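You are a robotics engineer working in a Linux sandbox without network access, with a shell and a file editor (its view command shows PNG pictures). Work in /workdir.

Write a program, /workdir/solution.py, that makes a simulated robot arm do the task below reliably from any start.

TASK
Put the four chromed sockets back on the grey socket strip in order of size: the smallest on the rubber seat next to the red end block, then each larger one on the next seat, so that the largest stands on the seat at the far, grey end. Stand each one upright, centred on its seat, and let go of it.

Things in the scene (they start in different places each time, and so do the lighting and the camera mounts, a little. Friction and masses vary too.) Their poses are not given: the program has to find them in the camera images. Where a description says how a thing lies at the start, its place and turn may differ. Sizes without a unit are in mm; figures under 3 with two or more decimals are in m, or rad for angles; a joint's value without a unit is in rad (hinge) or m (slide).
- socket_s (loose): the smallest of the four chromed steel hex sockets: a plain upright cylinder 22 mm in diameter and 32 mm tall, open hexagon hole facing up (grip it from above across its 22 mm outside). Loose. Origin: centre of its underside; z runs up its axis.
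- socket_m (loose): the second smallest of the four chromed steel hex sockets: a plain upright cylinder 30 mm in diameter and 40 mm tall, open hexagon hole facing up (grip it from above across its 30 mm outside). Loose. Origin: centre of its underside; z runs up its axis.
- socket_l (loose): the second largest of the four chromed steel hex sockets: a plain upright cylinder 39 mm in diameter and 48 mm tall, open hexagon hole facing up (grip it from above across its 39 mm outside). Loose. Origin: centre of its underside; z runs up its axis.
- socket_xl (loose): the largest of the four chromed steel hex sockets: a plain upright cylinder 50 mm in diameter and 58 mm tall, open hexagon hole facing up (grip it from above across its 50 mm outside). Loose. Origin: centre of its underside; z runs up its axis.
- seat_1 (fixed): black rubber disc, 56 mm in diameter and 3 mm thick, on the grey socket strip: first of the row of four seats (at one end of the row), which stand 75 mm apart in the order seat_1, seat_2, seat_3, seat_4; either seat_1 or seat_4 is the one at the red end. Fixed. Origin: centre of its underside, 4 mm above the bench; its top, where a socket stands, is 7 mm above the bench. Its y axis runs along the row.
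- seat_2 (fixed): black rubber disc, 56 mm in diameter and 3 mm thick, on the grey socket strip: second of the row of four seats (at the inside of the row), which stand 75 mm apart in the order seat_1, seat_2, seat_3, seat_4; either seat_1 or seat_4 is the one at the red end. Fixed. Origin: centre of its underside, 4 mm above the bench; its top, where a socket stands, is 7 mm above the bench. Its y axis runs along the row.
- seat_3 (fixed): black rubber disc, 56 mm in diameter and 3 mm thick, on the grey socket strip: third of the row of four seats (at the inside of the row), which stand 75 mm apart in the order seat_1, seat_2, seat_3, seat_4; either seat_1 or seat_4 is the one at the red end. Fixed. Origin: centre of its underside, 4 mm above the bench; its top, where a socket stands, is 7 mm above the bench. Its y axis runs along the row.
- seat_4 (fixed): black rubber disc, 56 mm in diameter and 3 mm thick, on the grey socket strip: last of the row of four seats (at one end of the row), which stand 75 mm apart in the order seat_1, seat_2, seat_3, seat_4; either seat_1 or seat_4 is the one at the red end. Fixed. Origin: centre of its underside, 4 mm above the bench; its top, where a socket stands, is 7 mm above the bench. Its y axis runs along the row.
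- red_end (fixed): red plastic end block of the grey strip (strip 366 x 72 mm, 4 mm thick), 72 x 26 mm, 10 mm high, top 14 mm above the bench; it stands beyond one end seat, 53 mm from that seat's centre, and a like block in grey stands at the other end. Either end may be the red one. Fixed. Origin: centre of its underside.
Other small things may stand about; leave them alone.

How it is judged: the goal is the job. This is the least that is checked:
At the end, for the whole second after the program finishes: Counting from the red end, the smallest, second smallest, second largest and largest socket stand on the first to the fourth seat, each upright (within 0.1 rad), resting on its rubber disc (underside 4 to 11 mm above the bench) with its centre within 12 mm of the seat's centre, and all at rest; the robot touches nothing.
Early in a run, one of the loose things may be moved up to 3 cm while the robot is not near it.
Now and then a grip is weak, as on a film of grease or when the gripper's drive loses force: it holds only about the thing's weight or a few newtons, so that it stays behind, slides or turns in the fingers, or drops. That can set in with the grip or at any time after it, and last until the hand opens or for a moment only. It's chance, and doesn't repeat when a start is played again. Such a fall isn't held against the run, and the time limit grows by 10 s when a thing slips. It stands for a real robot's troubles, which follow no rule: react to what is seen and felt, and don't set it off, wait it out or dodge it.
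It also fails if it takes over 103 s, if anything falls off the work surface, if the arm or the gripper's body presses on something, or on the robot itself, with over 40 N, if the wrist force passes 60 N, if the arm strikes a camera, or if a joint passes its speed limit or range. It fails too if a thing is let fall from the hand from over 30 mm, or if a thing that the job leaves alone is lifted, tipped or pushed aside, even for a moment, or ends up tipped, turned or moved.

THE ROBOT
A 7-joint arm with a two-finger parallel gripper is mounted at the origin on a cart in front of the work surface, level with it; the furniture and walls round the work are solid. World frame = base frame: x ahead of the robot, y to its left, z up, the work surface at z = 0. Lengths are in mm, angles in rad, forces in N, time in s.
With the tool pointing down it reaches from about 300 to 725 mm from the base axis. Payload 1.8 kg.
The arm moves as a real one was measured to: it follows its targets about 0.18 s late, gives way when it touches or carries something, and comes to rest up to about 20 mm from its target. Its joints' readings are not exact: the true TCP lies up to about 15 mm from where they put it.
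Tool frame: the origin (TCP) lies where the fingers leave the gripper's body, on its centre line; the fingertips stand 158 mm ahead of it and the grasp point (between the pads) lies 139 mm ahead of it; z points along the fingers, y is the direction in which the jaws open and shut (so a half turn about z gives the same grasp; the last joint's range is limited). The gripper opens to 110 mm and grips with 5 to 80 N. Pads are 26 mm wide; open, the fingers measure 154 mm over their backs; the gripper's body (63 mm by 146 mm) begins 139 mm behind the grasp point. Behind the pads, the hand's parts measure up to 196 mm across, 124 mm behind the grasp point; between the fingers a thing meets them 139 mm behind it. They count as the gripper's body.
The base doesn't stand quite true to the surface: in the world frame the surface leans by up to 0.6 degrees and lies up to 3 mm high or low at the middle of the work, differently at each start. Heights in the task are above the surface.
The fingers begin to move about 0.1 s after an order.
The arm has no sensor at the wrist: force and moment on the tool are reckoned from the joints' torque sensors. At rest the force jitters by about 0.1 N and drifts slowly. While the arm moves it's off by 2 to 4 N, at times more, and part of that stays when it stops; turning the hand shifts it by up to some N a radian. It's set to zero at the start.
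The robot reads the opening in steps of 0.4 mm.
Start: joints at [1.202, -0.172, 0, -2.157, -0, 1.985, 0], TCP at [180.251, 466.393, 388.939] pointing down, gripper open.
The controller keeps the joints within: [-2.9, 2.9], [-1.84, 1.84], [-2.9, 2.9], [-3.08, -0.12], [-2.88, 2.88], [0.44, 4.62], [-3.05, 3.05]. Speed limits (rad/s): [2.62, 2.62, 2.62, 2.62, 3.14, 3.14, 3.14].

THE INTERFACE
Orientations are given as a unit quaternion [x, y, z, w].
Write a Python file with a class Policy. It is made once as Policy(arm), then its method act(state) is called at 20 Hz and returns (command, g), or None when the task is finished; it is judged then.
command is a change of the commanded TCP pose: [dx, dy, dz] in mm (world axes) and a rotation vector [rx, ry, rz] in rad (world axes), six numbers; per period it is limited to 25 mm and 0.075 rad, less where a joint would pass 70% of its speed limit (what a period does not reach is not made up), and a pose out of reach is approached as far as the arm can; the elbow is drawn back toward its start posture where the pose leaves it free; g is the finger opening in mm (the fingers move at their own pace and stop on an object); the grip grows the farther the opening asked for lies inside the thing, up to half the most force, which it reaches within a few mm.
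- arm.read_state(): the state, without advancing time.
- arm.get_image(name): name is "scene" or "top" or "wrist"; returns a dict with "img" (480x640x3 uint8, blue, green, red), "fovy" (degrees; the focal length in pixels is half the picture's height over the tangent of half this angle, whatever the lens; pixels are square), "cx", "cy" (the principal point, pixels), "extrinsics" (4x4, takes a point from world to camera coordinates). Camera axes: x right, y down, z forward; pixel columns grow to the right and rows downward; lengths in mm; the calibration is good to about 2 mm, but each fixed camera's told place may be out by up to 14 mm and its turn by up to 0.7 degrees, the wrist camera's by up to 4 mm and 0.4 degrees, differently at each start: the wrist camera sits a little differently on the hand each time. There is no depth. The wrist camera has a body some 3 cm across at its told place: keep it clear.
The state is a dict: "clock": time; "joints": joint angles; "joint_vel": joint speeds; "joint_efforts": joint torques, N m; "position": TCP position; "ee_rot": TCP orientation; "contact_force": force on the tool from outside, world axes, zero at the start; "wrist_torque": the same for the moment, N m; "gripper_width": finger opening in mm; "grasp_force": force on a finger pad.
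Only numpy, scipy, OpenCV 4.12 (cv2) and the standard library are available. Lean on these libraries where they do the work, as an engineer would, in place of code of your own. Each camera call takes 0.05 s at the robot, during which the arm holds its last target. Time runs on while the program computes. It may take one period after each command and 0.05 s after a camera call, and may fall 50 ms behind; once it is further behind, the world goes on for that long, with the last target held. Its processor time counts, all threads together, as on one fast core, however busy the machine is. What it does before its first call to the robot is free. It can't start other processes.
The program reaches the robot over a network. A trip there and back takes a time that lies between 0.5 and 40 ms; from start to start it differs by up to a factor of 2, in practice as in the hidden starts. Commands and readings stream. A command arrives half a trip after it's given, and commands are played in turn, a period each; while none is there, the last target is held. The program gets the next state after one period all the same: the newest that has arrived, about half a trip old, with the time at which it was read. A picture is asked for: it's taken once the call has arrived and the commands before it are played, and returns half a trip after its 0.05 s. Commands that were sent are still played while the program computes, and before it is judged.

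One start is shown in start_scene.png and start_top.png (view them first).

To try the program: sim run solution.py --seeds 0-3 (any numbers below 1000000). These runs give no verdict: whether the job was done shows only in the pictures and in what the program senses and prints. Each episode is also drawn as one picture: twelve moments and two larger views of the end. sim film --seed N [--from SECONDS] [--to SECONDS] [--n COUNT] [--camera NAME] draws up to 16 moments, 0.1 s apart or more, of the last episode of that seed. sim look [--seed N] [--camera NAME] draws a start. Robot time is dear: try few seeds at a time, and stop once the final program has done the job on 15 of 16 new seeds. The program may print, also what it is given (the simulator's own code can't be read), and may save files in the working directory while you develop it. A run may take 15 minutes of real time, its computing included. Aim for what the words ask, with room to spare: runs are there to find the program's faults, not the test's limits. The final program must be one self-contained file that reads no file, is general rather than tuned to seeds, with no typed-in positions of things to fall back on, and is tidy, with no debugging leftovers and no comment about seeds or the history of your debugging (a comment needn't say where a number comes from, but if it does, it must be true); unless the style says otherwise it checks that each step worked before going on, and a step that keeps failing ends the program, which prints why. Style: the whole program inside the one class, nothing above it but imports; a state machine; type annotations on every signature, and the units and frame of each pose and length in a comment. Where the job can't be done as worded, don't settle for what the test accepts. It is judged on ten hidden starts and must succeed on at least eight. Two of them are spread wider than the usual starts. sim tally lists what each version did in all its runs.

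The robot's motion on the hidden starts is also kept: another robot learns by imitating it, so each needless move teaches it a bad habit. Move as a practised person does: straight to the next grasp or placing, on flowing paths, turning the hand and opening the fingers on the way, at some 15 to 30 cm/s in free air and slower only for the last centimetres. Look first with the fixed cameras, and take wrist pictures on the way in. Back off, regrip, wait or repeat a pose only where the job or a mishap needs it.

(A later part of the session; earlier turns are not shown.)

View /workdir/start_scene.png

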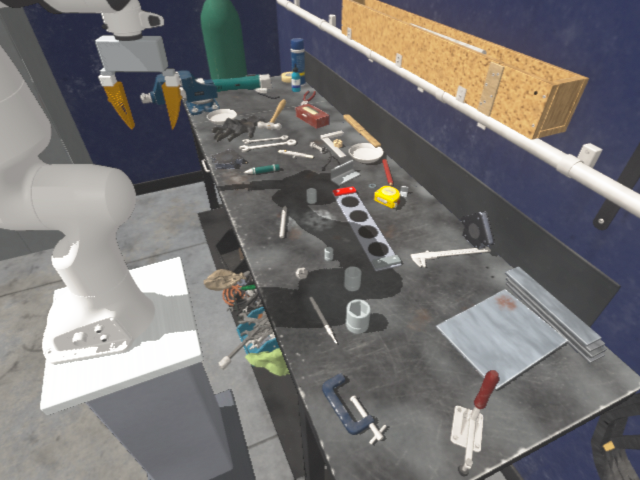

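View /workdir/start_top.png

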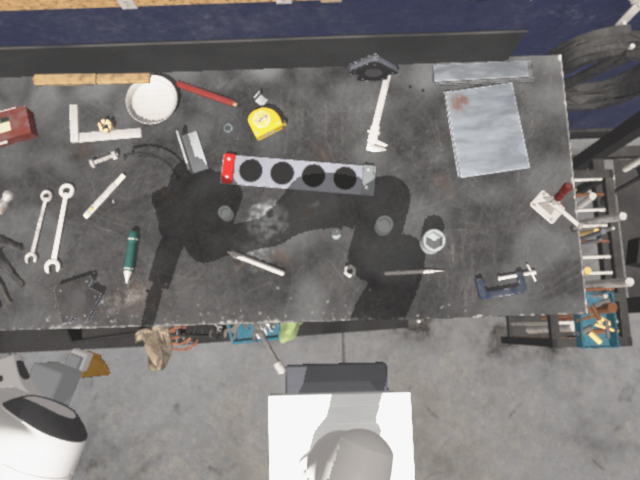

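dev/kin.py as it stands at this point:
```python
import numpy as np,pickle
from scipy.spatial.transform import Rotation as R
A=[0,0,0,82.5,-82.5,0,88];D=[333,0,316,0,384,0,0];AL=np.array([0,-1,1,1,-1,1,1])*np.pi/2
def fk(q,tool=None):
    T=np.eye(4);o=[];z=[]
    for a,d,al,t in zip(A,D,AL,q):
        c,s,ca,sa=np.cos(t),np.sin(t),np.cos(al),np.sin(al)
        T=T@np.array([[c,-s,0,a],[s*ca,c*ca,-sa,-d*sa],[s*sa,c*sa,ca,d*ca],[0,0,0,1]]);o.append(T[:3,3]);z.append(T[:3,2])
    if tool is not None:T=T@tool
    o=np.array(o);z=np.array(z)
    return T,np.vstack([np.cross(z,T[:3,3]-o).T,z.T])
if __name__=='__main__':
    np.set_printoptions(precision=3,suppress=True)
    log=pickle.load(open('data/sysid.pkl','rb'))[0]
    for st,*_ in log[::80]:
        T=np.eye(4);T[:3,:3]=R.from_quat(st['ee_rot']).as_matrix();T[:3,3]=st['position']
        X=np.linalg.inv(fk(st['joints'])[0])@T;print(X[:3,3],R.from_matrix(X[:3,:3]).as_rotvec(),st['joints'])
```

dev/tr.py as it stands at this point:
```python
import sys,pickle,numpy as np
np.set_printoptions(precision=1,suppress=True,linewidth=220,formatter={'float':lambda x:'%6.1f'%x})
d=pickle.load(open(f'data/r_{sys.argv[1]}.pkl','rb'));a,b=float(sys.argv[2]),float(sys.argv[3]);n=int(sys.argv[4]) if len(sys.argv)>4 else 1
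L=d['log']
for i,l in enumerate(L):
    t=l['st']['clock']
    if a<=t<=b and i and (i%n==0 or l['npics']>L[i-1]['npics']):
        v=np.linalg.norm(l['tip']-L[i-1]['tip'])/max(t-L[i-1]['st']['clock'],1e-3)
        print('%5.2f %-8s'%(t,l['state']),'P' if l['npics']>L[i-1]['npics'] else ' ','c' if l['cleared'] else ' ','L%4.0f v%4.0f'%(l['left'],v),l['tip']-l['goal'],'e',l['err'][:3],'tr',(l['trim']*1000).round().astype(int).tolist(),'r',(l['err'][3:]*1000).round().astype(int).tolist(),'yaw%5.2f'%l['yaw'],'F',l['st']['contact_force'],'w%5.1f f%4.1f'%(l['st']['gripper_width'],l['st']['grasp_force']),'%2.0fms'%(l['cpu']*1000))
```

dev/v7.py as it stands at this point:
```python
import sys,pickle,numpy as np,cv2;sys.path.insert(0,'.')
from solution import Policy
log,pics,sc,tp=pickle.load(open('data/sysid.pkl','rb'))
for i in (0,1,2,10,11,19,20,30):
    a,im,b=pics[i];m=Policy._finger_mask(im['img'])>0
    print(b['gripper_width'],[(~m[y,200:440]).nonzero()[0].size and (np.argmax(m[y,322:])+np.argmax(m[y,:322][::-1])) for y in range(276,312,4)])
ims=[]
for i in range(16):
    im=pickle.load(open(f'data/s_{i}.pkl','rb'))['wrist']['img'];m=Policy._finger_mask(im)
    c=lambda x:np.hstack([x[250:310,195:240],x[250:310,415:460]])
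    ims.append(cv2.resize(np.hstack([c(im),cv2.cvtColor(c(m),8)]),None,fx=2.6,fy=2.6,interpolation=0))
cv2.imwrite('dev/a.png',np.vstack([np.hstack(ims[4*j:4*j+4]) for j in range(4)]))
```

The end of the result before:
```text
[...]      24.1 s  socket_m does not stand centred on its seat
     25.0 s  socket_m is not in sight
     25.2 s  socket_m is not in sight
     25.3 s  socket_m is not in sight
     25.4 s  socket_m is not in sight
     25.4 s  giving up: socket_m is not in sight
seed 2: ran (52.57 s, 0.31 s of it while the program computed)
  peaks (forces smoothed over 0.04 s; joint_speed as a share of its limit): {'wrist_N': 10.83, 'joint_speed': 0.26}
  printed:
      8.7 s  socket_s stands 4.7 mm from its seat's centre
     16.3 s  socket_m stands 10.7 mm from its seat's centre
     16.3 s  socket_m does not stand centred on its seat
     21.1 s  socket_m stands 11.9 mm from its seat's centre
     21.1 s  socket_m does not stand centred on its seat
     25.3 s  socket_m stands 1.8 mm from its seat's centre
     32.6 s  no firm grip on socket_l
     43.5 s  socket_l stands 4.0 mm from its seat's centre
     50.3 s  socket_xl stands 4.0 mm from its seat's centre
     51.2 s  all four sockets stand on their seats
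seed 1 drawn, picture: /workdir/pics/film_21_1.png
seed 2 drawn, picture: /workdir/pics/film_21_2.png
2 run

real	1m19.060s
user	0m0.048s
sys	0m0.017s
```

```bash
cd /workdir; cat > dev/pv.py <<'E'
import sys,pickle,numpy as np,cv2
np.set_printoptions(precision=1,suppress=True,linewidth=200)
d=pickle.load(open(f'data/r_{sys.argv[1]}.pkl','rb'));a,b=float(sys.argv[2]),float(sys.argv[3]);ims=[];print('shift',d['shift'])
for i,p in enumerate(d['pics']):
    if p['name']!='wrist' or not a<=p['clock']<=b or p['state']=='_survey': continue
    im=p['shot']['img'].copy()
    for j,r,c0,c,fit,sh,pose,K in d['fits']:
        if j!=i: continue
        t=np.linspace(0,2*np.pi,25);q=((c+r*np.c_[np.cos(t),np.sin(t),0*t])@pose[:3,:3].T+pose[:3,3])@K.T
        for u in q[:,:2]/q[:,2:]: cv2.circle(im,tuple(u.round().astype(int).tolist()),1,(0,255,0) if fit>max(.3,.55*sh) else (0,0,255),-1)
        print('%.1f'%p['clock'],p['state'],p['job'],'left %.0f'%p['left'],r,c0,c,'%.2f/%.2f'%(fit,sh))
    im=im[60:420,100:560].copy();cv2.putText(im,'%.1f %s %d'%(p['clock'],p['state'],p['left']),(4,16),0,.55,(0,255,255));ims.append(im)
ims=ims[:20];ims+=[0*ims[0]]*(-len(ims)%4)
cv2.imwrite('dev/a.png',np.vstack([np.hstack(ims[j:j+4]) for j in range(0,len(ims),4)]))
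E
python3 dev/pv.py 1 0 12;  python3 dev/tr.py 1 2 7 1
```

View /workdir/dev/a.png

```text
shift [-2.7  0.3  0.5]
2.3 _reach 0 left 166 11.0 [460.5 -15.   32. ] [459.8 -10.8  38. ] 0.97/1.00
2.6 _reach 0 left 101 11.0 [458.8 -11.8  38. ] [459.  -11.9  37.8] 0.44/0.44
2.9 _reach 0 left 59 11.0 [458.  -13.9  37.8] [458.2 -13.3  37.6] 0.57/0.72
4.7 _carry 0 left 214 11.0 [   6.    0. -139.] [   4.6    0.3 -142.8] 0.39/0.43
5.2 _carry 0 left 111 11.0 [   4.6    0.3 -142.8] [   4.4    0.2 -142.9] 0.33/0.42
5.2 _carry 0 left 111 11.0 [  13.6    2.3 -142.8] [  13.8    1.9 -143. ] 0.24/0.67
5.2 _carry 0 left 111 28.0 [642.3  42.2  13. ] [643.8  42.3   8.4] 0.92/1.00
5.2 _carry 0 left 111 28.0 [644.3 -32.8  13. ] [646.2 -33.6   9.5] 0.89/1.00
5.6 _carry 0 left 55 11.0 [  13.6    2.3 -142.8] [  13.5    2.4 -143.3] 0.24/0.65
5.6 _carry 0 left 55 11.0 [   4.6    0.3 -142.8] [   3.5    0.  -146.6] 0.39/0.40
5.6 _carry 0 left 55 28.0 [643.9  42.1   8.6] [643.3  40.9   8.5] 0.97/1.00
5.6 _carry 0 left 55 28.0 [645.9 -32.9   8.6] [645.5 -35.3   9.5] 0.75/0.83
6.9 _reach 1 left 336 11.0 [648.3  39.7  40.7] [648.6  39.7  40.5] 0.38/0.88
6.9 _reach 1 left 336 11.0 [628.3  10.7  40.7] [629.   10.9  40.7] 0.12/0.85
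7.8 _search 0 left 0 11.0 [644.3  31.7  40.7] [644.3  31.9  42.7] 0.92/1.00
7.9 _reach 0 left 110 11.0 [644.3  31.9  42.7] [644.5  31.9  43.7] 0.90/1.00
8.1 _reach 0 left 100 11.0 [644.5  31.9  43.7] [644.6  32.2  44.3] 0.92/1.00
8.4 _reach 0 left 54 11.0 [647.6  38.2  44.3] [648.3  38.   43.8] 0.38/1.00
8.4 _reach 0 left 54 11.0 [626.6  72.2  44.3] [626.9  71.8  44.4] 0.28/1.00
9.9 _carry 0 left 51 28.0 [643.3  40.7   8.7] [642.3  41.1   9. ] 0.54/0.56
9.9 _carry 0 left 51 28.0 [645.3 -34.3   8.7] [645.3 -34.3   8.7] 0.00/0.10
11.6 _reach 1 left 368 11.0 [648.3  35.1  41. ] [648.2  35.3  41.9] 0.85/1.00
 2.04 _reach       L 220 v 251 [-109.5  185.9  130.9] e [   1.8   -0.0    1.6] tr [0, -25, 0, -12, 1, 6, 3] r [-2, 3, -2] yaw 0.87 F [  -2.0    1.1   -0.2] w 49.9 f 0.0  1ms
 2.09 _reach       L 207 v 248 [-104.3  175.3  127.1] e [   3.1   -0.5    1.3] tr [0, -25, 0, -12, 1, 6, 3] r [-3, 4, -3] yaw 0.87 F [  -1.0    0.5   -1.2] w 49.9 f 0.0  1ms
 2.14 _reach       L 193 v 252 [ -99.4  164.4  123.0] e [   4.6   -0.8    1.3] tr [0, -24, 0, -12, 1, 6, 3] r [-3, 3, -4] yaw 0.87 F [  -2.6    0.4   -0.5] w 49.9 f 0.0  1ms
 2.19 _reach       L 180 v 257 [ -94.5  153.4  118.5] e [   6.1   -0.9    1.8] tr [0, -24, 0, -11, 1, 6, 3] r [-2, 2, -5] yaw 0.87 F [  -1.1    0.4   -1.2] w 49.9 f 0.0  1ms
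 2.24 _reach       L 166 v 262 [ -89.2  142.4  113.7] e [   7.4   -1.1    2.5] tr [0, -24, 0, -11, 1, 6, 3] r [-2, 1, -5] yaw 0.87 F [  -0.9    1.1    0.5] w 49.9 f 0.0  3ms
 2.29 _reach   P   L 153 v 263 [ -99.7  153.5  103.1] e [   8.0   -1.5    3.3] tr [0, -23, 0, -10, 1, 6, 3] r [-2, 0, -5] yaw 0.87 F [  -2.1    1.8   -0.8] w 49.9 f 0.0 23ms
 2.42 _reach       L 139 v 260 [ -79.8  127.0   92.8] e [   4.9   -4.1    3.8] tr [0, -23, 0, -10, 1, 5, 3] r [-9, 7, -3] yaw 0.87 F [  -1.3   -0.2   -0.0] w 49.9 f 0.0  1ms
 2.48 _reach       L 126 v 226 [ -73.0  118.2   90.7] e [   2.6   -3.1    3.5] tr [0, -23, 0, -9, 1, 4, 3] r [-10, 9, -1] yaw 0.87 F [  -0.7   -1.1   -1.8] w 49.9 f 0.0  1ms
 2.52 _reach       L 113 v 183 [ -67.4  111.2   89.4] e [   1.7   -4.0    2.7] tr [0, -22, 0, -8, 1, 3, 2] r [-9, 11, 1] yaw 0.87 F [  -2.3    0.2   -1.0] w 49.9 f 0.0  2ms
 2.58 _reach       L 101 v 178 [ -61.4  104.6   88.9] e [   1.2   -6.5    1.1] tr [0, -22, -1, -8, 1, 3, 2] r [-8, 13, 0] yaw 0.87 F [  -2.1    2.0   -1.0] w 49.9 f 0.0  1ms
 2.62 _reach   P   L  90 v 206 [ -53.9   97.8   89.3] e [   1.0   -9.4   -0.9] tr [0, -22, -1, -8, 1, 2, 2] r [-6, 15, -2] yaw 0.87 F [  -2.3    2.9   -0.3] w 49.9 f 0.0 13ms
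 2.75 _reach       L  79 v 291 [ -32.8   68.3   90.7] e [  -2.6   -8.3   -6.0] tr [0, -22, -1, -7, 1, 2, 1] r [0, 22, -7] yaw 0.87 F [   0.2    0.6   -0.7] w 49.9 f 0.0  2ms
 2.80 _reach       L  69 v 321 [ -24.6   54.6   90.7] e [  -4.8   -4.2   -7.1] tr [0, -21, -2, -7, 2, 2, 1] r [3, 23, -5] yaw 0.87 F [   0.1    0.3   -0.6] w 49.9 f 0.0  1ms
 2.85 _reach       L  59 v 273 [ -18.1   42.5   90.2] e [  -5.7   -1.4   -8.0] tr [0, -21, -2, -7, 2, 2, 0] r [5, 23, -3] yaw 0.87 F [  -0.9   -0.7    1.2] w 49.9 f 0.0  1ms
 2.90 _reach   P   L  50 v 223 [ -12.1   34.2   88.7] e [  -5.6   -0.6   -8.5] tr [0, -20, -2, -7, 3, 2, 0] r [2, 22, 2] yaw 0.87 F [  -2.4    0.8    0.8] w 49.9 f 0.0 14ms
 3.02 _reach     c L  42 v 186 [  -5.9   16.2   75.3] e [  -0.9   -1.2   -5.7] tr [0, -19, -2, -7, 2, 2, 0] r [-17, 12, 10] yaw 0.87 F [   0.9   -0.6    2.7] w 49.9 f 0.0  2ms
 3.08 _reach     c L  34 v 206 [  -7.0   10.6   66.7] e [   2.7   -0.1   -1.5] tr [0, -18, -2, -6, 2, 2, 0] r [-17, 3, 11] yaw 0.87 F [  -1.8   -1.3    0.3] w 49.9 f 0.0  1ms
 3.12 _reach     c L  27 v 187 [  -8.5    6.7   58.4] e [   6.0    0.4    1.9] tr [1, -18, -1, -6, 1, 2, 1] r [-13, -7, 11] yaw 0.87 F [  -0.1   -0.6   -0.4] w 49.9 f 0.0  2ms
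 3.17 _reach     c L  21 v 176 [  -9.5    4.6   49.9] e [   8.1    0.0    4.6] tr [1, -18, -1, -5, 1, 2, 1] r [-9, -14, 9] yaw 0.87 F [  -0.5   -0.9    1.1] w 49.9 f 0.0  1ms
 3.23 _reach     c L  16 v 173 [  -9.7    3.4   41.3] e [   9.1   -0.5    6.8] tr [1, -18, -1, -4, 0, 2, 1] r [-4, -18, 6] yaw 0.87 F [  -0.4    0.3    0.3] w 49.9 f 0.0  2ms
 3.27 _reach     c L  11 v 166 [  -9.4    3.1   33.0] e [   9.3   -1.5    8.3] tr [1, -18, -1, -4, 0, 2, 1] r [1, -18, 4] yaw 0.87 F [  -0.9   -0.1   -0.1] w 49.9 f 0.0  1ms
 3.33 _reach     c L   7 v 154 [  -8.8    3.5   25.3] e [   8.8   -2.6    9.2] tr [0, -19, -1, -3, 0, 2, 0] r [4, -17, 2] yaw 0.87 F [  -2.0    0.8    0.1] w 49.9 f 0.0  1ms
 3.38 _reach     c L   3 v 137 [  -7.8    3.8   18.6] e [   8.0   -3.5    9.5] tr [0, -20, -1, -2, -1, 1, 0] r [5, -16, 1] yaw 0.87 F [  -1.5    1.6   -0.3] w 49.9 f 0.0  1ms
 3.42 _reach     c L   1 v 117 [  -6.7    3.8   12.8] e [   6.9   -3.7    9.1] tr [0, -21, -2, -2, -1, 1, -1] r [6, -14, 0] yaw 0.87 F [  -1.8    2.1   -0.6] w 49.9 f 0.0  1ms
 3.48 _reach     c L   0 v  97 [  -5.2    3.1    8.3] e [   5.4   -3.1    8.1] tr [-1, -22, -2, -1, -1, 0, -1] r [5, -11, 1] yaw 0.87 F [  -0.4    1.7    0.6] w 49.9 f 0.0  1ms
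 3.52 _reach     c L  -0 v  82 [  -3.5    1.7    4.8] e [   3.6   -1.7    6.8] tr [-1, -23, -3, -1, -1, -1, -2] r [5, -7, 2] yaw 0.87 F [   1.1    2.4   -1.4] w 49.9 f 0.0  1ms
 3.58 _reach     c L  -0 v  72 [  -1.7   -0.3    2.4] e [   1.8    0.2    5.2] tr [-1, -24, -3, 0, -2, -2, -2] r [4, -3, 4] yaw 0.87 F [   0.5    2.1   -0.6] w 49.9 f 0.0  1ms
 3.62 _reach     c L  -0 v  61 [  -0.0   -2.4    1.0] e [   0.1    2.4    3.5] tr [-1, -25, -3, 0, -2, -4, -2] r [4, 1, 5] yaw 0.87 F [   0.1    0.5   -2.2] w 49.9 f 0.0  1ms
 3.67 _reach     c L  -0 v  44 [   1.0   -4.4    0.8] e [  -1.0    4.3    1.5] tr [0, -26, -2, 0, -2, -5, -2] r [3, 4, 5] yaw 0.87 F [  -1.2    0.1   -1.9] w 49.9 f 0.0  1ms
 3.73 _reach     c L  -0 v  33 [   2.0   -5.5    1.5] e [  -2.0    5.5   -0.5] tr [0, -26, -1, 0, -1, -6, -2] r [3, 6, 5] yaw 0.87 F [  -1.1    0.7   -2.0] w 49.9 f 0.0  2ms
 3.77 _reach     c L  -0 v  31 [   3.3   -5.6    2.3] e [  -3.3    5.6   -2.1] tr [1, -26, 0, 0, 0, -6, -2] r [3, 8, 5] yaw 0.87 F [  -1.4    1.2   -2.6] w 49.9 f 0.0  1ms
 3.83 _reach     c L  -0 v  33 [   4.2   -4.4    3.0] e [  -4.2    4.4   -3.2] tr [2, -25, 0, -1, 0, -7, -2] r [2, 10, 3] yaw 0.87 F [  -1.2    1.3   -2.7] w 49.9 f 0.0  1ms
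 3.88 _reach     c L  -0 v  44 [   4.5   -2.2    3.2] e [  -4.5    2.2   -3.5] tr [2, -25, 1, -1, 1, -7, -1] r [2, 10, -2] yaw 0.87 F [  -2.2    0.6   -0.7] w 49.9 f 0.0  3ms
 3.92 _reach     c L  -0 v  55 [   4.4    0.5    3.0] e [  -4.4   -0.5   -3.4] tr [2, -24, 0, -2, 2, -7, -1] r [1, 10, -7] yaw 0.87 F [  -0.3    0.5    1.0] w 49.9 f 0.0  2ms
 3.98 _reach     c L  -0 v  59 [   4.1    3.5    2.7] e [  -4.1   -3.5   -3.0] tr [1, -23, 0, -3, 2, -7, -1] r [0, 9, -12] yaw 0.87 F [  -1.3    0.3    0.3] w 49.9 f 0.0  1ms
 4.03 _reach     c L  -0 v  53 [   3.1    5.8    2.1] e [  -3.1   -5.8   -2.3] tr [0, -23, -1, -3, 3, -8, 0] r [-1, 7, -15] yaw 0.87 F [  -2.3    0.8   -0.2] w 49.9 f 0.0  1ms
 4.08 _reach     c L  -0 v  43 [   1.5    7.0    1.0] e [  -1.5   -7.0   -1.2] tr [-1, -23, -2, -3, 2, -8, 0] r [-2, 5, -16] yaw 0.87 F [  -1.4    2.7   -1.1] w 49.9 f 0.0  2ms
 4.12 _grip      c L  -0 v  42 [  -0.1    6.4   -0.1] e [   0.1   -6.4    0.0] tr [-1, -23, -2, -3, 2, -8, 0] r [-2, 2, -15] yaw 0.87 F [  -0.8    1.5   -1.3] w 49.9 f 0.0  1ms
 4.17 _grip      c L  -0 v  55 [  -1.6    4.3   -1.2] e [   1.6   -4.3    1.1] tr [-1, -23, -2, -3, 2, -8, 0] r [-2, -1, -10] yaw 0.87 F [  -1.1    1.9   -0.6] w 49.9 f 0.0  1ms
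 4.22 _grip      c L  -0 v  68 [  -2.4    1.1   -1.8] e [   2.4   -1.1    1.8] tr [-1, -23, -2, -3, 2, -8, 0] r [-1, -3, -3] yaw 0.87 F [  -1.4    0.7   -1.7] w 49.9 f 0.0  1ms
 4.28 _grip      c L  -0 v  65 [  -2.6   -2.2   -2.0] e [   2.6    2.2    1.9] tr [-1, -23, -2, -3, 2, -8, 0] r [-1, -3, 4] yaw 0.87 F [  -1.7   -0.2   -0.3] w 46.9 f 0.0  1ms
 4.33 _grip      c L  -0 v  40 [  -2.7   -4.2   -2.0] e [   2.7    4.2    2.0] tr [-1, -23, -2, -3, 2, -8, 0] r [-2, -3, 8] yaw 0.87 F [  -2.3    0.4   -0.4] w 32.9 f 0.0  3ms
 4.38 _carry       L 265 v  12 [-186.8  -66.3   -7.3] e [   2.6    4.8    2.0] tr [0, -23, -1, -2, 2, -9, 1] r [-2, -3, 10] yaw 0.87 F [  -2.1    0.5   -1.5] w 18.5 f40.1  2ms
 4.42 _carry       L 261 v  10 [-186.7  -65.8   -7.3] e [   2.6    4.3    2.0] tr [1, -23, 0, -1, 1, -9, 2] r [-2, -3, 9] yaw 0.87 F [  -2.8   -0.2   -1.5] w 18.5 f40.0  1ms
 4.47 _carry       L 255 v  22 [-186.7  -64.7   -7.4] e [   2.6    3.2    2.2] tr [2, -23, 0, -1, 0, -9, 3] r [-2, -3, 7] yaw 0.87 F [  -2.9   -0.8   -1.3] w 18.5 f40.0  2ms
 4.53 _carry       L 248 v  34 [-186.2  -63.0   -7.2] e [   2.1    1.6    2.5] tr [2, -24, 0, 0, -1, -10, 4] r [-3, -2, 3] yaw 0.87 F [  -2.6   -1.0   -3.0] w 18.5 f40.0  2ms
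 4.58 _carry       L 238 v  62 [-184.5  -60.7   -6.1] e [   0.4   -0.8    2.9] tr [2, -24, 0, 0, -2, -11, 5] r [-3, 0, -2] yaw 0.87 F [  -1.5   -0.1   -2.1] w 18.5 f40.0  1ms
 4.62 _carry       L 227 v  95 [-181.4  -58.1   -3.7] e [  -2.7   -3.3    3.2] tr [2, -26, 0, 0, -4, -13, 6] r [-3, 6, -7] yaw 0.87 F [  -2.3   -0.7   -1.7] w 18.5 f40.0  1ms
 4.67 _carry       L 214 v 117 [-177.8  -56.0    0.4] e [  -6.1   -5.3    3.2] tr [1, -27, -1, 0, -5, -15, 7] r [-3, 11, -12] yaw 0.87 F [  -1.9    1.1   -2.1] w 18.5 f40.0  1ms
 4.72 _carry   P   L 201 v 142 [-171.5  -51.0    2.6] e [  -8.9   -6.4    2.8] tr [1, -28, -1, -1, -6, -16, 8] r [-2, 14, -14] yaw 0.87 F [  -1.9    1.4   -3.5] w 18.5 f40.0 24ms
 4.86 _carry       L 187 v 210 [-160.5  -50.0   28.4] e [ -13.3   -5.1   -4.6] tr [1, -29, -1, -2, -6, -16, 9] r [-4, 18, -11] yaw 0.87 F [  -0.2   -1.0   -0.7] w 18.5 f40.0  1ms
 4.91 _carry       L 174 v 243 [-155.0  -49.6   39.2] e [ -15.4   -4.4   -9.7] tr [1, -29, -2, -4, -7, -16, 9] r [-6, 23, -10] yaw 0.87 F [  -1.5   -0.6   -0.2] w 18.5 f40.0  1ms
 4.96 _carry       L 160 v 206 [-150.2  -49.1   48.3] e [ -15.3   -3.5  -13.8] tr [1, -29, -2, -5, -8, -16, 10] r [-8, 28, -7] yaw 0.87 F [  -0.8   -1.1   -0.4] w 18.5 f40.0  1ms
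 5.01 _carry       L 147 v 156 [-146.3  -48.8   55.1] e [ -12.5   -2.0  -16.3] tr [1, -28, -2, -6, -8, -16, 10] r [-9, 29, -5] yaw 0.87 F [  -1.5   -0.9    1.1] w 18.5 f40.0  1ms
 5.06 _carry       L 134 v 116 [-142.6  -48.1   59.5] e [  -7.8   -0.3  -17.4] tr [1, -27, -2, -6, -8, -15, 10] r [-8, 28, -6] yaw 0.87 F [  -2.5   -0.3    0.6] w 18.5 f40.0  1ms
 5.11 _carry       L 123 v 102 [-138.3  -46.3   61.6] e [  -2.1    0.9  -17.2] tr [1, -26, -2, -5, -8, -15, 11] r [-7, 25, -8] yaw 0.87 F [  -2.6    0.0    2.0] w 18.5 f40.0  2ms
 5.16 _carry       L 111 v 129 [-132.6  -43.4   62.0] e [   3.1    1.2  -15.9] tr [1, -26, -1, -5, -7, -15, 11] r [-6, 22, -9] yaw 0.87 F [  -3.3    0.0    2.2] w 18.5 f40.0  1ms
 5.21 _carry   P   L 100 v 177 [-126.3  -33.4   65.4] e [   6.8    0.8  -13.9] tr [1, -25, -1, -4, -7, -15, 11] r [-6, 18, -10] yaw 0.87 F [  -1.9    0.3    0.5] w 18.5 f40.0 27ms
 5.34 _carry       L  90 v 261 [ -94.4  -20.1   61.8] e [   3.3   -3.6   -9.3] tr [1, -24, -1, -3, -7, -15, 11] r [-4, 17, -15] yaw 0.87 F [  -1.0   -0.1    0.1] w 18.5 f40.0  1ms
 5.39 _carry       L  80 v 266 [ -81.9  -15.7   60.2] e [  -1.2   -5.4   -7.8] tr [0, -23, -2, -3, -6, -15, 11] r [-2, 18, -17] yaw 0.87 F [   0.9    0.4    0.5] w 18.5 f40.0  1ms
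 5.44 _carry       L  71 v 218 [ -71.7  -12.4   58.1] e [  -3.9   -6.6   -5.9] tr [0, -22, -2, -3, -6, -16, 11] r [0, 19, -19] yaw 0.87 F [  -1.3   -0.4    0.3] w 18.5 f40.0  1ms
 5.49 _carry       L  63 v 178 [ -63.4  -10.2   55.9] e [  -4.6   -7.1   -4.2] tr [0, -22, -2, -3, -6, -16, 11] r [1, 16, -19] yaw 0.87 F [  -1.0    1.5   -0.7] w 18.5 f40.0  0ms
 5.54 _carry       L  55 v 147 [ -56.5   -9.4   53.5] e [  -3.5   -6.1   -2.5] tr [0, -22, -2, -3, -6, -17, 11] r [2, 11, -18] yaw 0.87 F [   0.3    1.3   -0.9] w 18.5 f40.0  1ms
 5.59 _carry   P   L  48 v 134 [ -50.1   -9.5   47.4] e [  -1.5   -3.9   -1.1] tr [-1, -22, -2, -3, -6, -17, 12] r [3, 5, -14] yaw 0.87 F [  -2.9    1.2   -0.5] w 18.5 f40.0 22ms
 5.72 _carry       L  41 v 135 [ -34.0  -12.4   43.2] e [   2.6    3.6    0.4] tr [-1, -22, -2, -2, -5, -17, 12] r [3, -2, -2] yaw 0.87 F [  -1.5   -0.8   -1.1] w 19.7 f 5.1  1ms
 5.77 _carry       L  34 v 127 [ -27.8  -13.2   42.1] e [   2.2    5.9    0.6] tr [0, -21, -2, -2, -5, -17, 12] r [3, -2, 1] yaw 0.87 F [  -0.2   -1.2    0.2] w 17.8 f23.8  1ms
 5.82 _carry       L  29 v 105 [ -22.6  -13.5   41.1] e [   2.3    7.6    0.7] tr [0, -21, -2, -1, -5, -17, 12] r [4, -1, 3] yaw 0.87 F [  -1.2   -1.4   -1.3] w 14.7 f40.0  1ms
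 5.87 _carry       L  24 v 100 [ -17.8  -12.5   40.4] e [   2.4    8.0    0.1] tr [0, -21, -1, 0, -5, -17, 13] r [3, 0, 4] yaw 0.87 F [  -2.4   -2.0   -1.3] w 14.4 f40.0  1ms
 5.92 _carry       L  19 v 121 [ -12.4   -9.9   39.8] e [   1.3    6.6   -1.4] tr [1, -20, -1, 1, -4, -18, 13] r [3, 3, 4] yaw 0.87 F [  -2.1    0.1    0.4] w 14.4 f40.0  1ms
 5.97 _carry       L  16 v 127 [  -7.5   -6.0   38.7] e [   0.1    3.8   -3.2] tr [1, -19, -1, 1, -4, -18, 13] r [2, 6, 1] yaw 0.87 F [  -2.3   -0.4    0.5] w 14.4 f40.0  1ms
 6.02 _carry     c L  12 v 120 [  -4.2   -1.5   36.5] e [  -0.4    0.1   -4.6] tr [1, -18, -1, 2, -4, -18, 13] r [1, 7, -3] yaw 0.87 F [  -0.7    0.0   -0.4] w 14.4 f40.0  2ms
 6.07 _carry     c L   9 v 116 [  -2.8    2.8   32.9] e [   0.2   -3.6   -4.9] tr [0, -17, -1, 2, -3, -18, 13] r [1, 4, -7] yaw 0.87 F [   1.3    0.7    0.9] w 14.4 f40.0  1ms
 6.12 _carry     c L   7 v 122 [  -3.0    6.0   27.7] e [   1.7   -6.4   -3.8] tr [0, -16, -1, 2, -3, -18, 13] r [0, 0, -11] yaw 0.87 F [  -0.8    0.7   -0.1] w 14.4 f40.0  1ms
 6.17 _carry     c L   6 v 133 [  -4.3    7.6   21.4] e [   3.9   -7.7   -1.5] tr [-1, -16, -1, 3, -3, -17, 13] r [1, -6, -12] yaw 0.87 F [  -2.2    0.7    0.2] w 14.4 f40.0  1ms
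 6.22 _carry     c L   4 v 138 [  -5.8    7.2   14.6] e [   5.8   -7.2    1.6] tr [-2, -16, -2, 3, -2, -16, 12] r [2, -12, -12] yaw 0.87 F [  -2.1    2.0    0.1] w 14.4 f40.0  1ms
 6.27 _carry     c L   2 v 140 [  -6.5    4.8    8.1] e [   6.7   -4.7    4.9] tr [-3, -16, -2, 4, -2, -15, 12] r [3, -16, -9] yaw 0.87 F [  -2.8    2.1   -1.3] w 14.4 f40.0  2ms
 6.32 _carry     c L   0 v 137 [  -6.2    0.9    2.4] e [   6.5   -0.8    7.7] tr [-3, -17, -2, 4, -1, -15, 12] r [4, -18, -4] yaw 0.87 F [  -2.3    2.3   -1.5] w 14.4 f40.0  2ms
 6.37 _release     L   0 v  88 [   0.0    0.0    0.0] e [   5.7    2.3    8.3] tr [-3, -17, -2, 4, -1, -15, 12] r [2, -17, 5] yaw 0.87 F [  -7.9    4.0   13.2] w 14.7 f40.1  2ms
 6.42 _release     L   0 v  41 [   1.5   -1.1    0.8] e [  -1.5    1.1   -0.8] tr [-3, -17, -2, 4, -1, -15, 12] r [-2, -14, 10] yaw 0.87 F [  -2.4    1.3    0.2] w 14.7 f40.0  1ms
 6.47 _release     L   0 v  66 [   4.0   -3.2    1.3] e [  -4.0    3.2   -1.3] tr [-3, -17, -2, 4, -1, -15, 12] r [-2, -7, 13] yaw 0.87 F [  -0.6   -0.4   -1.7] w 14.4 f40.0  1ms
 6.52 _release     L   0 v  40 [   5.1   -4.8    1.5] e [  -5.1    4.8   -1.5] tr [-3, -17, -2, 4, -1, -15, 12] r [-3, -4, 16] yaw 0.87 F [   0.8   -0.9   -0.2] w 17.8 f 8.0  1ms
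 6.57 _reach       L 374 v  17 [ 131.9  202.9   10.4] e [  -5.0    5.7   -1.4] tr [-2, -19, -2, 0, -2, -12, 12] r [-3, -4, 17] yaw 0.87 F [   0.4    0.3   -0.8] w 30.2 f 0.0  2ms
 6.62 _reach       L 370 v   3 [ 131.8  202.9   10.3] e [  -4.9    5.6   -1.3] tr [0, -21, -1, -4, -4, -9, 11] r [-4, -4, 18] yaw 0.87 F [   0.4    0.3   -0.7] w 36.7 f 0.0  2ms
 6.67 _reach       L 365 v  14 [ 131.7  203.6   10.2] e [  -4.9    4.9   -1.1] tr [1, -23, -1, -8, -5, -6, 11] r [-4, -5, 16] yaw 0.87 F [   0.4    0.8    0.3] w 38.9 f 0.0  1ms
 6.72 _reach       L 357 v  21 [ 131.4  204.6   10.1] e [  -4.6    3.9   -0.5] tr [2, -26, -1, -12, -6, -4, 11] r [-3, -5, 12] yaw 0.86 F [   0.3   -0.3   -0.3] w 39.7 f 0.0  1ms
 6.77 _reach       L 348 v  35 [ 130.6  206.1   10.2] e [  -3.8    2.4    0.8] tr [3, -28, -1, -16, -6, -2, 11] r [-1, -6, 5] yaw 0.84 F [  -0.0   -0.8   -0.1] w 39.7 f 0.0  1ms
 6.82 _reach       L 336 v  49 [ 129.5  208.2   11.0] e [  -2.7    0.3    2.4] tr [3, -30, -1, -18, -6, -1, 12] r [1, -6, -4] yaw 0.82 F [   0.2    1.4   -1.4] w 40.1 f 0.0  1ms
 6.87 _search  P c L  97 v  62 [   0.0    0.0  -98.6] e [  -2.4   -1.8    4.0] tr [3, -32, -1, -20, -6, 0, 12] r [3, -3, -11] yaw 0.82 F [  -0.0    2.1   -2.1] w 40.1 f 0.0 17ms
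 6.99 _search    c L  93 v 124 [  -0.1    1.9  -83.3] e [   0.1   -1.9  -15.3] tr [3, -28, -2, -21, -4, 4, 16] r [2, 3, -37] yaw 0.82 F [   0.8    0.1   -0.7] w 40.1 f 0.0  1ms
```

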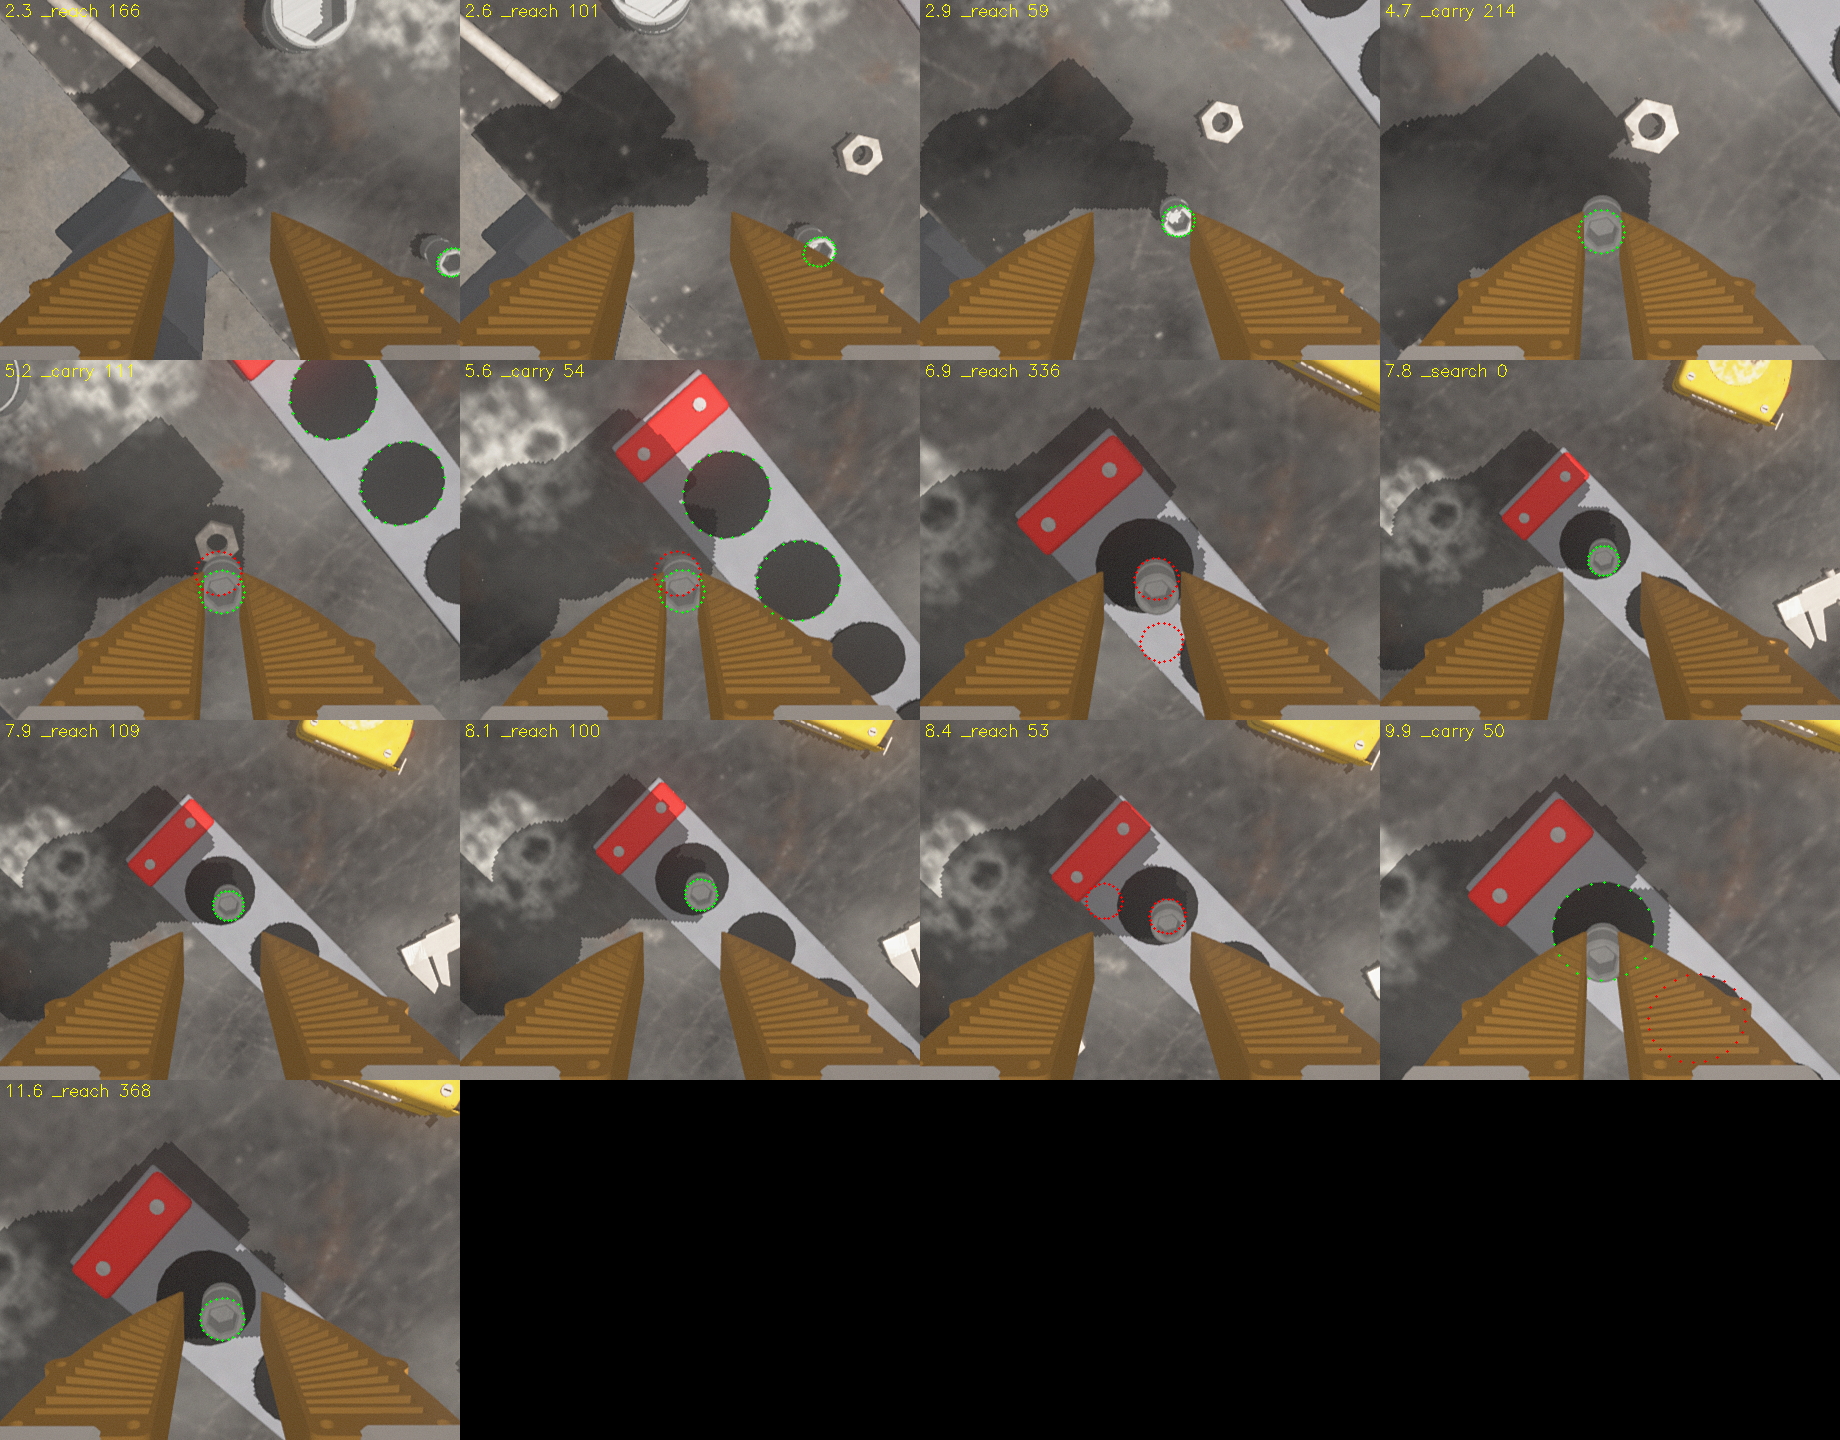

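```bash
cd /workdir; cp data/r_1.pkl data/id_1.pkl; cp data/r_2.pkl data/id_2.pkl; cat > dev/dyn.py <<'E'
import sys;sys.path.insert(0,'dev')
from kin import *
TOOL=np.eye(4);TOOL[2,3]=190.5
FL=np.eye(4);FL[2,3]=107
Q0=np.array([1.202,-0.172,0,-2.157,0,1.985,0])
MASS=[2.9,2.9,2.1,2.2,2.3,1.8,0.63+1.0]
COM=np.array([[0,-.018,-.039],[.003,-.074,.009],[.041,-.005,-.029],[-.046,.063,-.009],[-.002,.029,-.097],[.06,-.041,-.01],[.005,.004,.13]])
INR=[.015,.02,.012,.018,.025,.005,.005]
def mass(q):
    T=np.eye(4);o=[];z=[];M=np.zeros((7,7))
    for i,(a,d,al,t) in enumerate(zip(A,D,AL,q)):
        c,s,ca,sa=np.cos(t),np.sin(t),np.cos(al),np.sin(al)
        T=T@np.array([[c,-s,0,a/1e3],[s*ca,c*ca,-sa,-d*sa/1e3],[s*sa,c*sa,ca,d*ca/1e3],[0,0,0,1]]);o.append(T[:3,3]);z.append(T[:3,2])
        p=T[:3,3]+T[:3,:3]@COM[i];Z=np.array(z);Jv=np.cross(Z,p-np.array(o));M[:i+1,:i+1]+=MASS[i]*Jv@Jv.T+INR[i]*Z@Z.T
    return M
def ik(x,c,k=.04):
    T,_=fk(x,TOOL);p=T[:3,3]+c[:3];r=R.from_rotvec(c[3:])*R.from_matrix(T[:3,:3])
    for it in range(3):
        T,J=fk(x,TOOL);P=np.linalg.pinv(J);x=x+P@np.r_[p-T[:3,3],(r*R.from_matrix(T[:3,:3]).inv()).as_rotvec()]+(it==0)*k*(np.eye(7)-P@J)@((Q0-x)*[0,0,1,0,0,0,0])
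    return x
def jm(q):
    J=fk(q,FL)[1];J[:3]/=1e3;return J
E
cat > dev/idn4.py <<'E'
import sys;sys.path.insert(0,'dev')
from dyn import *
from scipy.optimize import least_squares
np.set_printoptions(precision=3,suppress=True,linewidth=200)
k=float(sys.argv[1]);runs=[]
log=pickle.load(open('data/sysid.pkl','rb'))[0];pp=np.array([[180.251, 466.393, 388.939,1.202]]+[[*l[1],l[2]] for l in log]);dd=np.diff(pp,axis=0)
runs.append(([l[0] for l in log],[np.r_[d[:3],0,0,d[3]] for d in dd],[True]*len(log)))
for f in sys.argv[2:]:
    L=pickle.load(open(f,'rb'))['log'][:-1];runs.append(([l['st'] for l in L],[l['cmd'] for l in L],[l['state'] in('_reach','_search','_leave') or (l['state']=='_carry' and l['job']==0 and l['left']>8) for l in L]))
dt=.01;N=130;SEG=[]
for n,(S,C,ok) in enumerate(runs):
    t=np.array([s['clock'] for s in S]);q=np.array([s['joints'] for s in S]);v=np.array([s['joint_vel'] for s in S]);x=Q0.copy();qc=[]
    for c in C: x=ik(x,c,k);qc.append(x)
    qc=np.array(qc);tc=np.maximum(np.r_[t[1:]-.05,t[-1]],t);tt=np.c_[tc,tc+.0499].ravel();qq=np.stack([np.vstack([Q0,qc[:-1]]),qc],1).reshape(-1,7)
    M=np.array([mass(a) for a in q]);J=np.array([jm(a) for a in q]);i=1
    while t[i]+N*dt<t[-1]:
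        j=np.searchsorted(t,t[i]+N*dt)
        if not all(ok[i:j]): i+=1;continue
        g=t[i]+dt*np.arange(N+1);ii=np.searchsorted(t,g[:-1]).clip(0,len(t)-1);gg=t[i]+dt*np.arange(-20,N+1)
        W=np.zeros(N+1);Y=np.zeros((N+1,7));m=np.round((t[i:j]-t[i])/dt).astype(int);W[m]=1;Y[m]=q[i:j]+v[i:j]*(g[m]-t[i:j])[:,None]
        SEG.append((q[i],v[i],np.array([np.interp(gg,tt,c) for c in qq.T]).T,M[ii],J[ii],Y,W,n));i=j-6
q0,v0,U,M,J,Y,W,RUN=[np.array(x) for x in zip(*SEG)];print(len(SEG))
JT=np.einsum('stai,staj->stij',J[:,:,:3],J[:,:,:3]);JR=np.einsum('stai,staj->stij',J[:,:,3:],J[:,:,3:]);I=np.eye(7)
p0=np.r_[np.log([40,30,50,25,35,25,10]),np.log([4,6,5,5,3,2,1]),np.log([1,1,.8,1.2,.6,.5,.3]),np.log([400,15,37,2,.2,.08]),.04,np.zeros(7)]
def sim(P):
    E=np.exp(P[:,:27]);K,Dm,F,X=E[:,:7],E[:,7:14],E[:,14:21],E[:,21:];d=P[:,27]/dt;B=P[:,28:]
    q=np.repeat(q0[None],len(P),0);v=np.repeat(v0[None],len(P),0);out=[];dg=lambda a:(a[...,None]*I)[:,None];sc=lambda a:a[:,None,None,None]
    arm=dg(np.c_[np.repeat(X[:,4:5],4,1),np.repeat(X[:,5:6],3,1)]);i0=np.floor(d).astype(int);fr=(d-i0)[:,None,None]
    for i in range(N):
        u=U[:,20+i-i0].transpose(1,0,2)*(1-fr)+U[:,19+i-i0].transpose(1,0,2)*fr
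        Kk=dg(K)+sc(X[:,0])*JT[:,i]+sc(X[:,1])*JR[:,i];Dd=dg(Dm)+sc(X[:,2])*JT[:,i]+sc(X[:,3])*JR[:,i];Mm=M[:,i]+arm
        rhs=Mm@v[...,None]+dt*(Kk@(u-q)[...,None]+B[:,None,:,None])
        v=np.linalg.solve(Mm+dt*Dd+dt*(F[:,None]/np.sqrt(v*v+.006**2))[...,None]*I,rhs)[...,0];q=q+v*dt
        m=W[:,i+1]>0;out.append((q-Y[:,i+1])[:,m])
    return np.concatenate(out,1)
def res(P): return np.c_[sim(P).reshape(len(P),-1),(P-p0)*np.r_[np.full(27,.004),0,np.full(7,.002)]]
h=np.r_[np.full(27,.02),.002,np.full(7,.02)]
def jac(p): r=res(np.vstack([p,p+np.diag(h)]));return ((r[1:]-r[0])/h[:,None]).T
print('rms0',sim(p0[None])[0].std(0)*1e3)
s=least_squares(lambda p:res(p[None])[0],p0,jac,x_scale=h,max_nfev=16,loss='soft_l1',f_scale=.003,bounds=(np.r_[np.full(27,-9),0,np.full(7,-9)],np.r_[np.full(27,9),.17,np.full(7,9)]));p=s.x;E=np.exp(p[:27])
print('k',k,'cost',s.cost,'rms',sim(p[None])[0].std(0)*1e3,'\nK',E[:7],'\nD',E[7:14],'\nF',E[14:21],'\nX',E[21:],'d',p[27],'B',p[28:]);np.save(f'data/dyn_{k}.npy',p)
E
export OMP_NUM_THREADS=1; time (for k in 0.03 0.037 0.043 0.05; do python3 dev/idn4.py $k data/id_1.pkl data/id_2.pkl > /tmp/id_$k.txt 2>&1 & done; wait); cat /tmp/id_*.txt
```

```text
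57
rms0 [30.865 13.593 31.834  9.246 13.371 12.967 16.535]
k 0.03 cost 0.16582388901092218 rms [28.87   3.56  30.455  2.619  9.064  2.733  6.637] 
K [ 24.415  22.473 109.247   9.421 182.023  15.811   6.108] 
D [ 3.873  5.093 11.385  2.407 23.304  1.581  0.509] 
F [0.481 0.782 2.231 0.534 4.521 0.517 0.306] 
X [260.764  11.754  30.404   2.125   0.02    0.033] d 0.059238727026754395 B [-0.655  1.528  2.811 -0.647 -1.172 -0.003 -0.005]
57
rms0 [13.624 13.319 14.871  9.257  8.324 13.001 15.732]
k 0.037 cost 0.06122615705934591 rms [12.449  2.88  13.645  2.327  4.627  2.274  3.349] 
K [ 38.442  26.983  41.687  11.336 212.92   20.717   9.308] 
D [ 1.261  5.824  1.17   2.547 22.42   1.796  0.866] 
F [0.894 0.92  0.764 0.666 4.001 0.665 0.433] 
X [326.883  13.96   34.632   2.006   0.003   0.005] d 0.0804700256045198 B [-0.012  1.908  0.168 -0.817 -0.661  0.002 -0.04 ]
57
rms0 [ 9.836 13.241 11.884  9.261  6.947 13.048 16.138]
k 0.043 cost 0.03528379870446024 rms [6.768 2.989 7.267 2.361 3.176 2.288 2.492] 
K [15.245 27.838 17.043 13.578 62.199 21.833 10.084] 
D [2.07  6.314 2.963 2.942 5.812 1.923 0.909] 
F [0.521 0.985 0.382 0.75  1.309 0.719 0.485] 
X [346.503  16.548  33.07    2.399   0.001   0.002] d 0.08177905037810422 B [ 0.039  2.038 -0.04  -0.877 -0.085 -0.009 -0.047]
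57
rms0 [19.325 13.255 20.924  9.262  8.309 13.113 17.14 ]
k 0.05 cost 0.04636527389618851 rms [8.369 3.033 8.794 2.48  4.516 2.298 3.398] 
K [ 7.441 24.558  4.872 13.377 19.346 20.595  9.99 ] 
D [2.091 5.868 2.472 2.867 1.111 1.808 0.996] 
F [0.257 0.929 0.182 0.728 0.604 0.731 0.484] 
X [345.573  19.53   34.07    2.885   0.002   0.003] d 0.07897739421006429 B [ 0.098  1.963  0.031 -0.863 -0.034 -0.026 -0.065]

real	0m6.258s
user	0m22.868s
sys	0m0.531s
```

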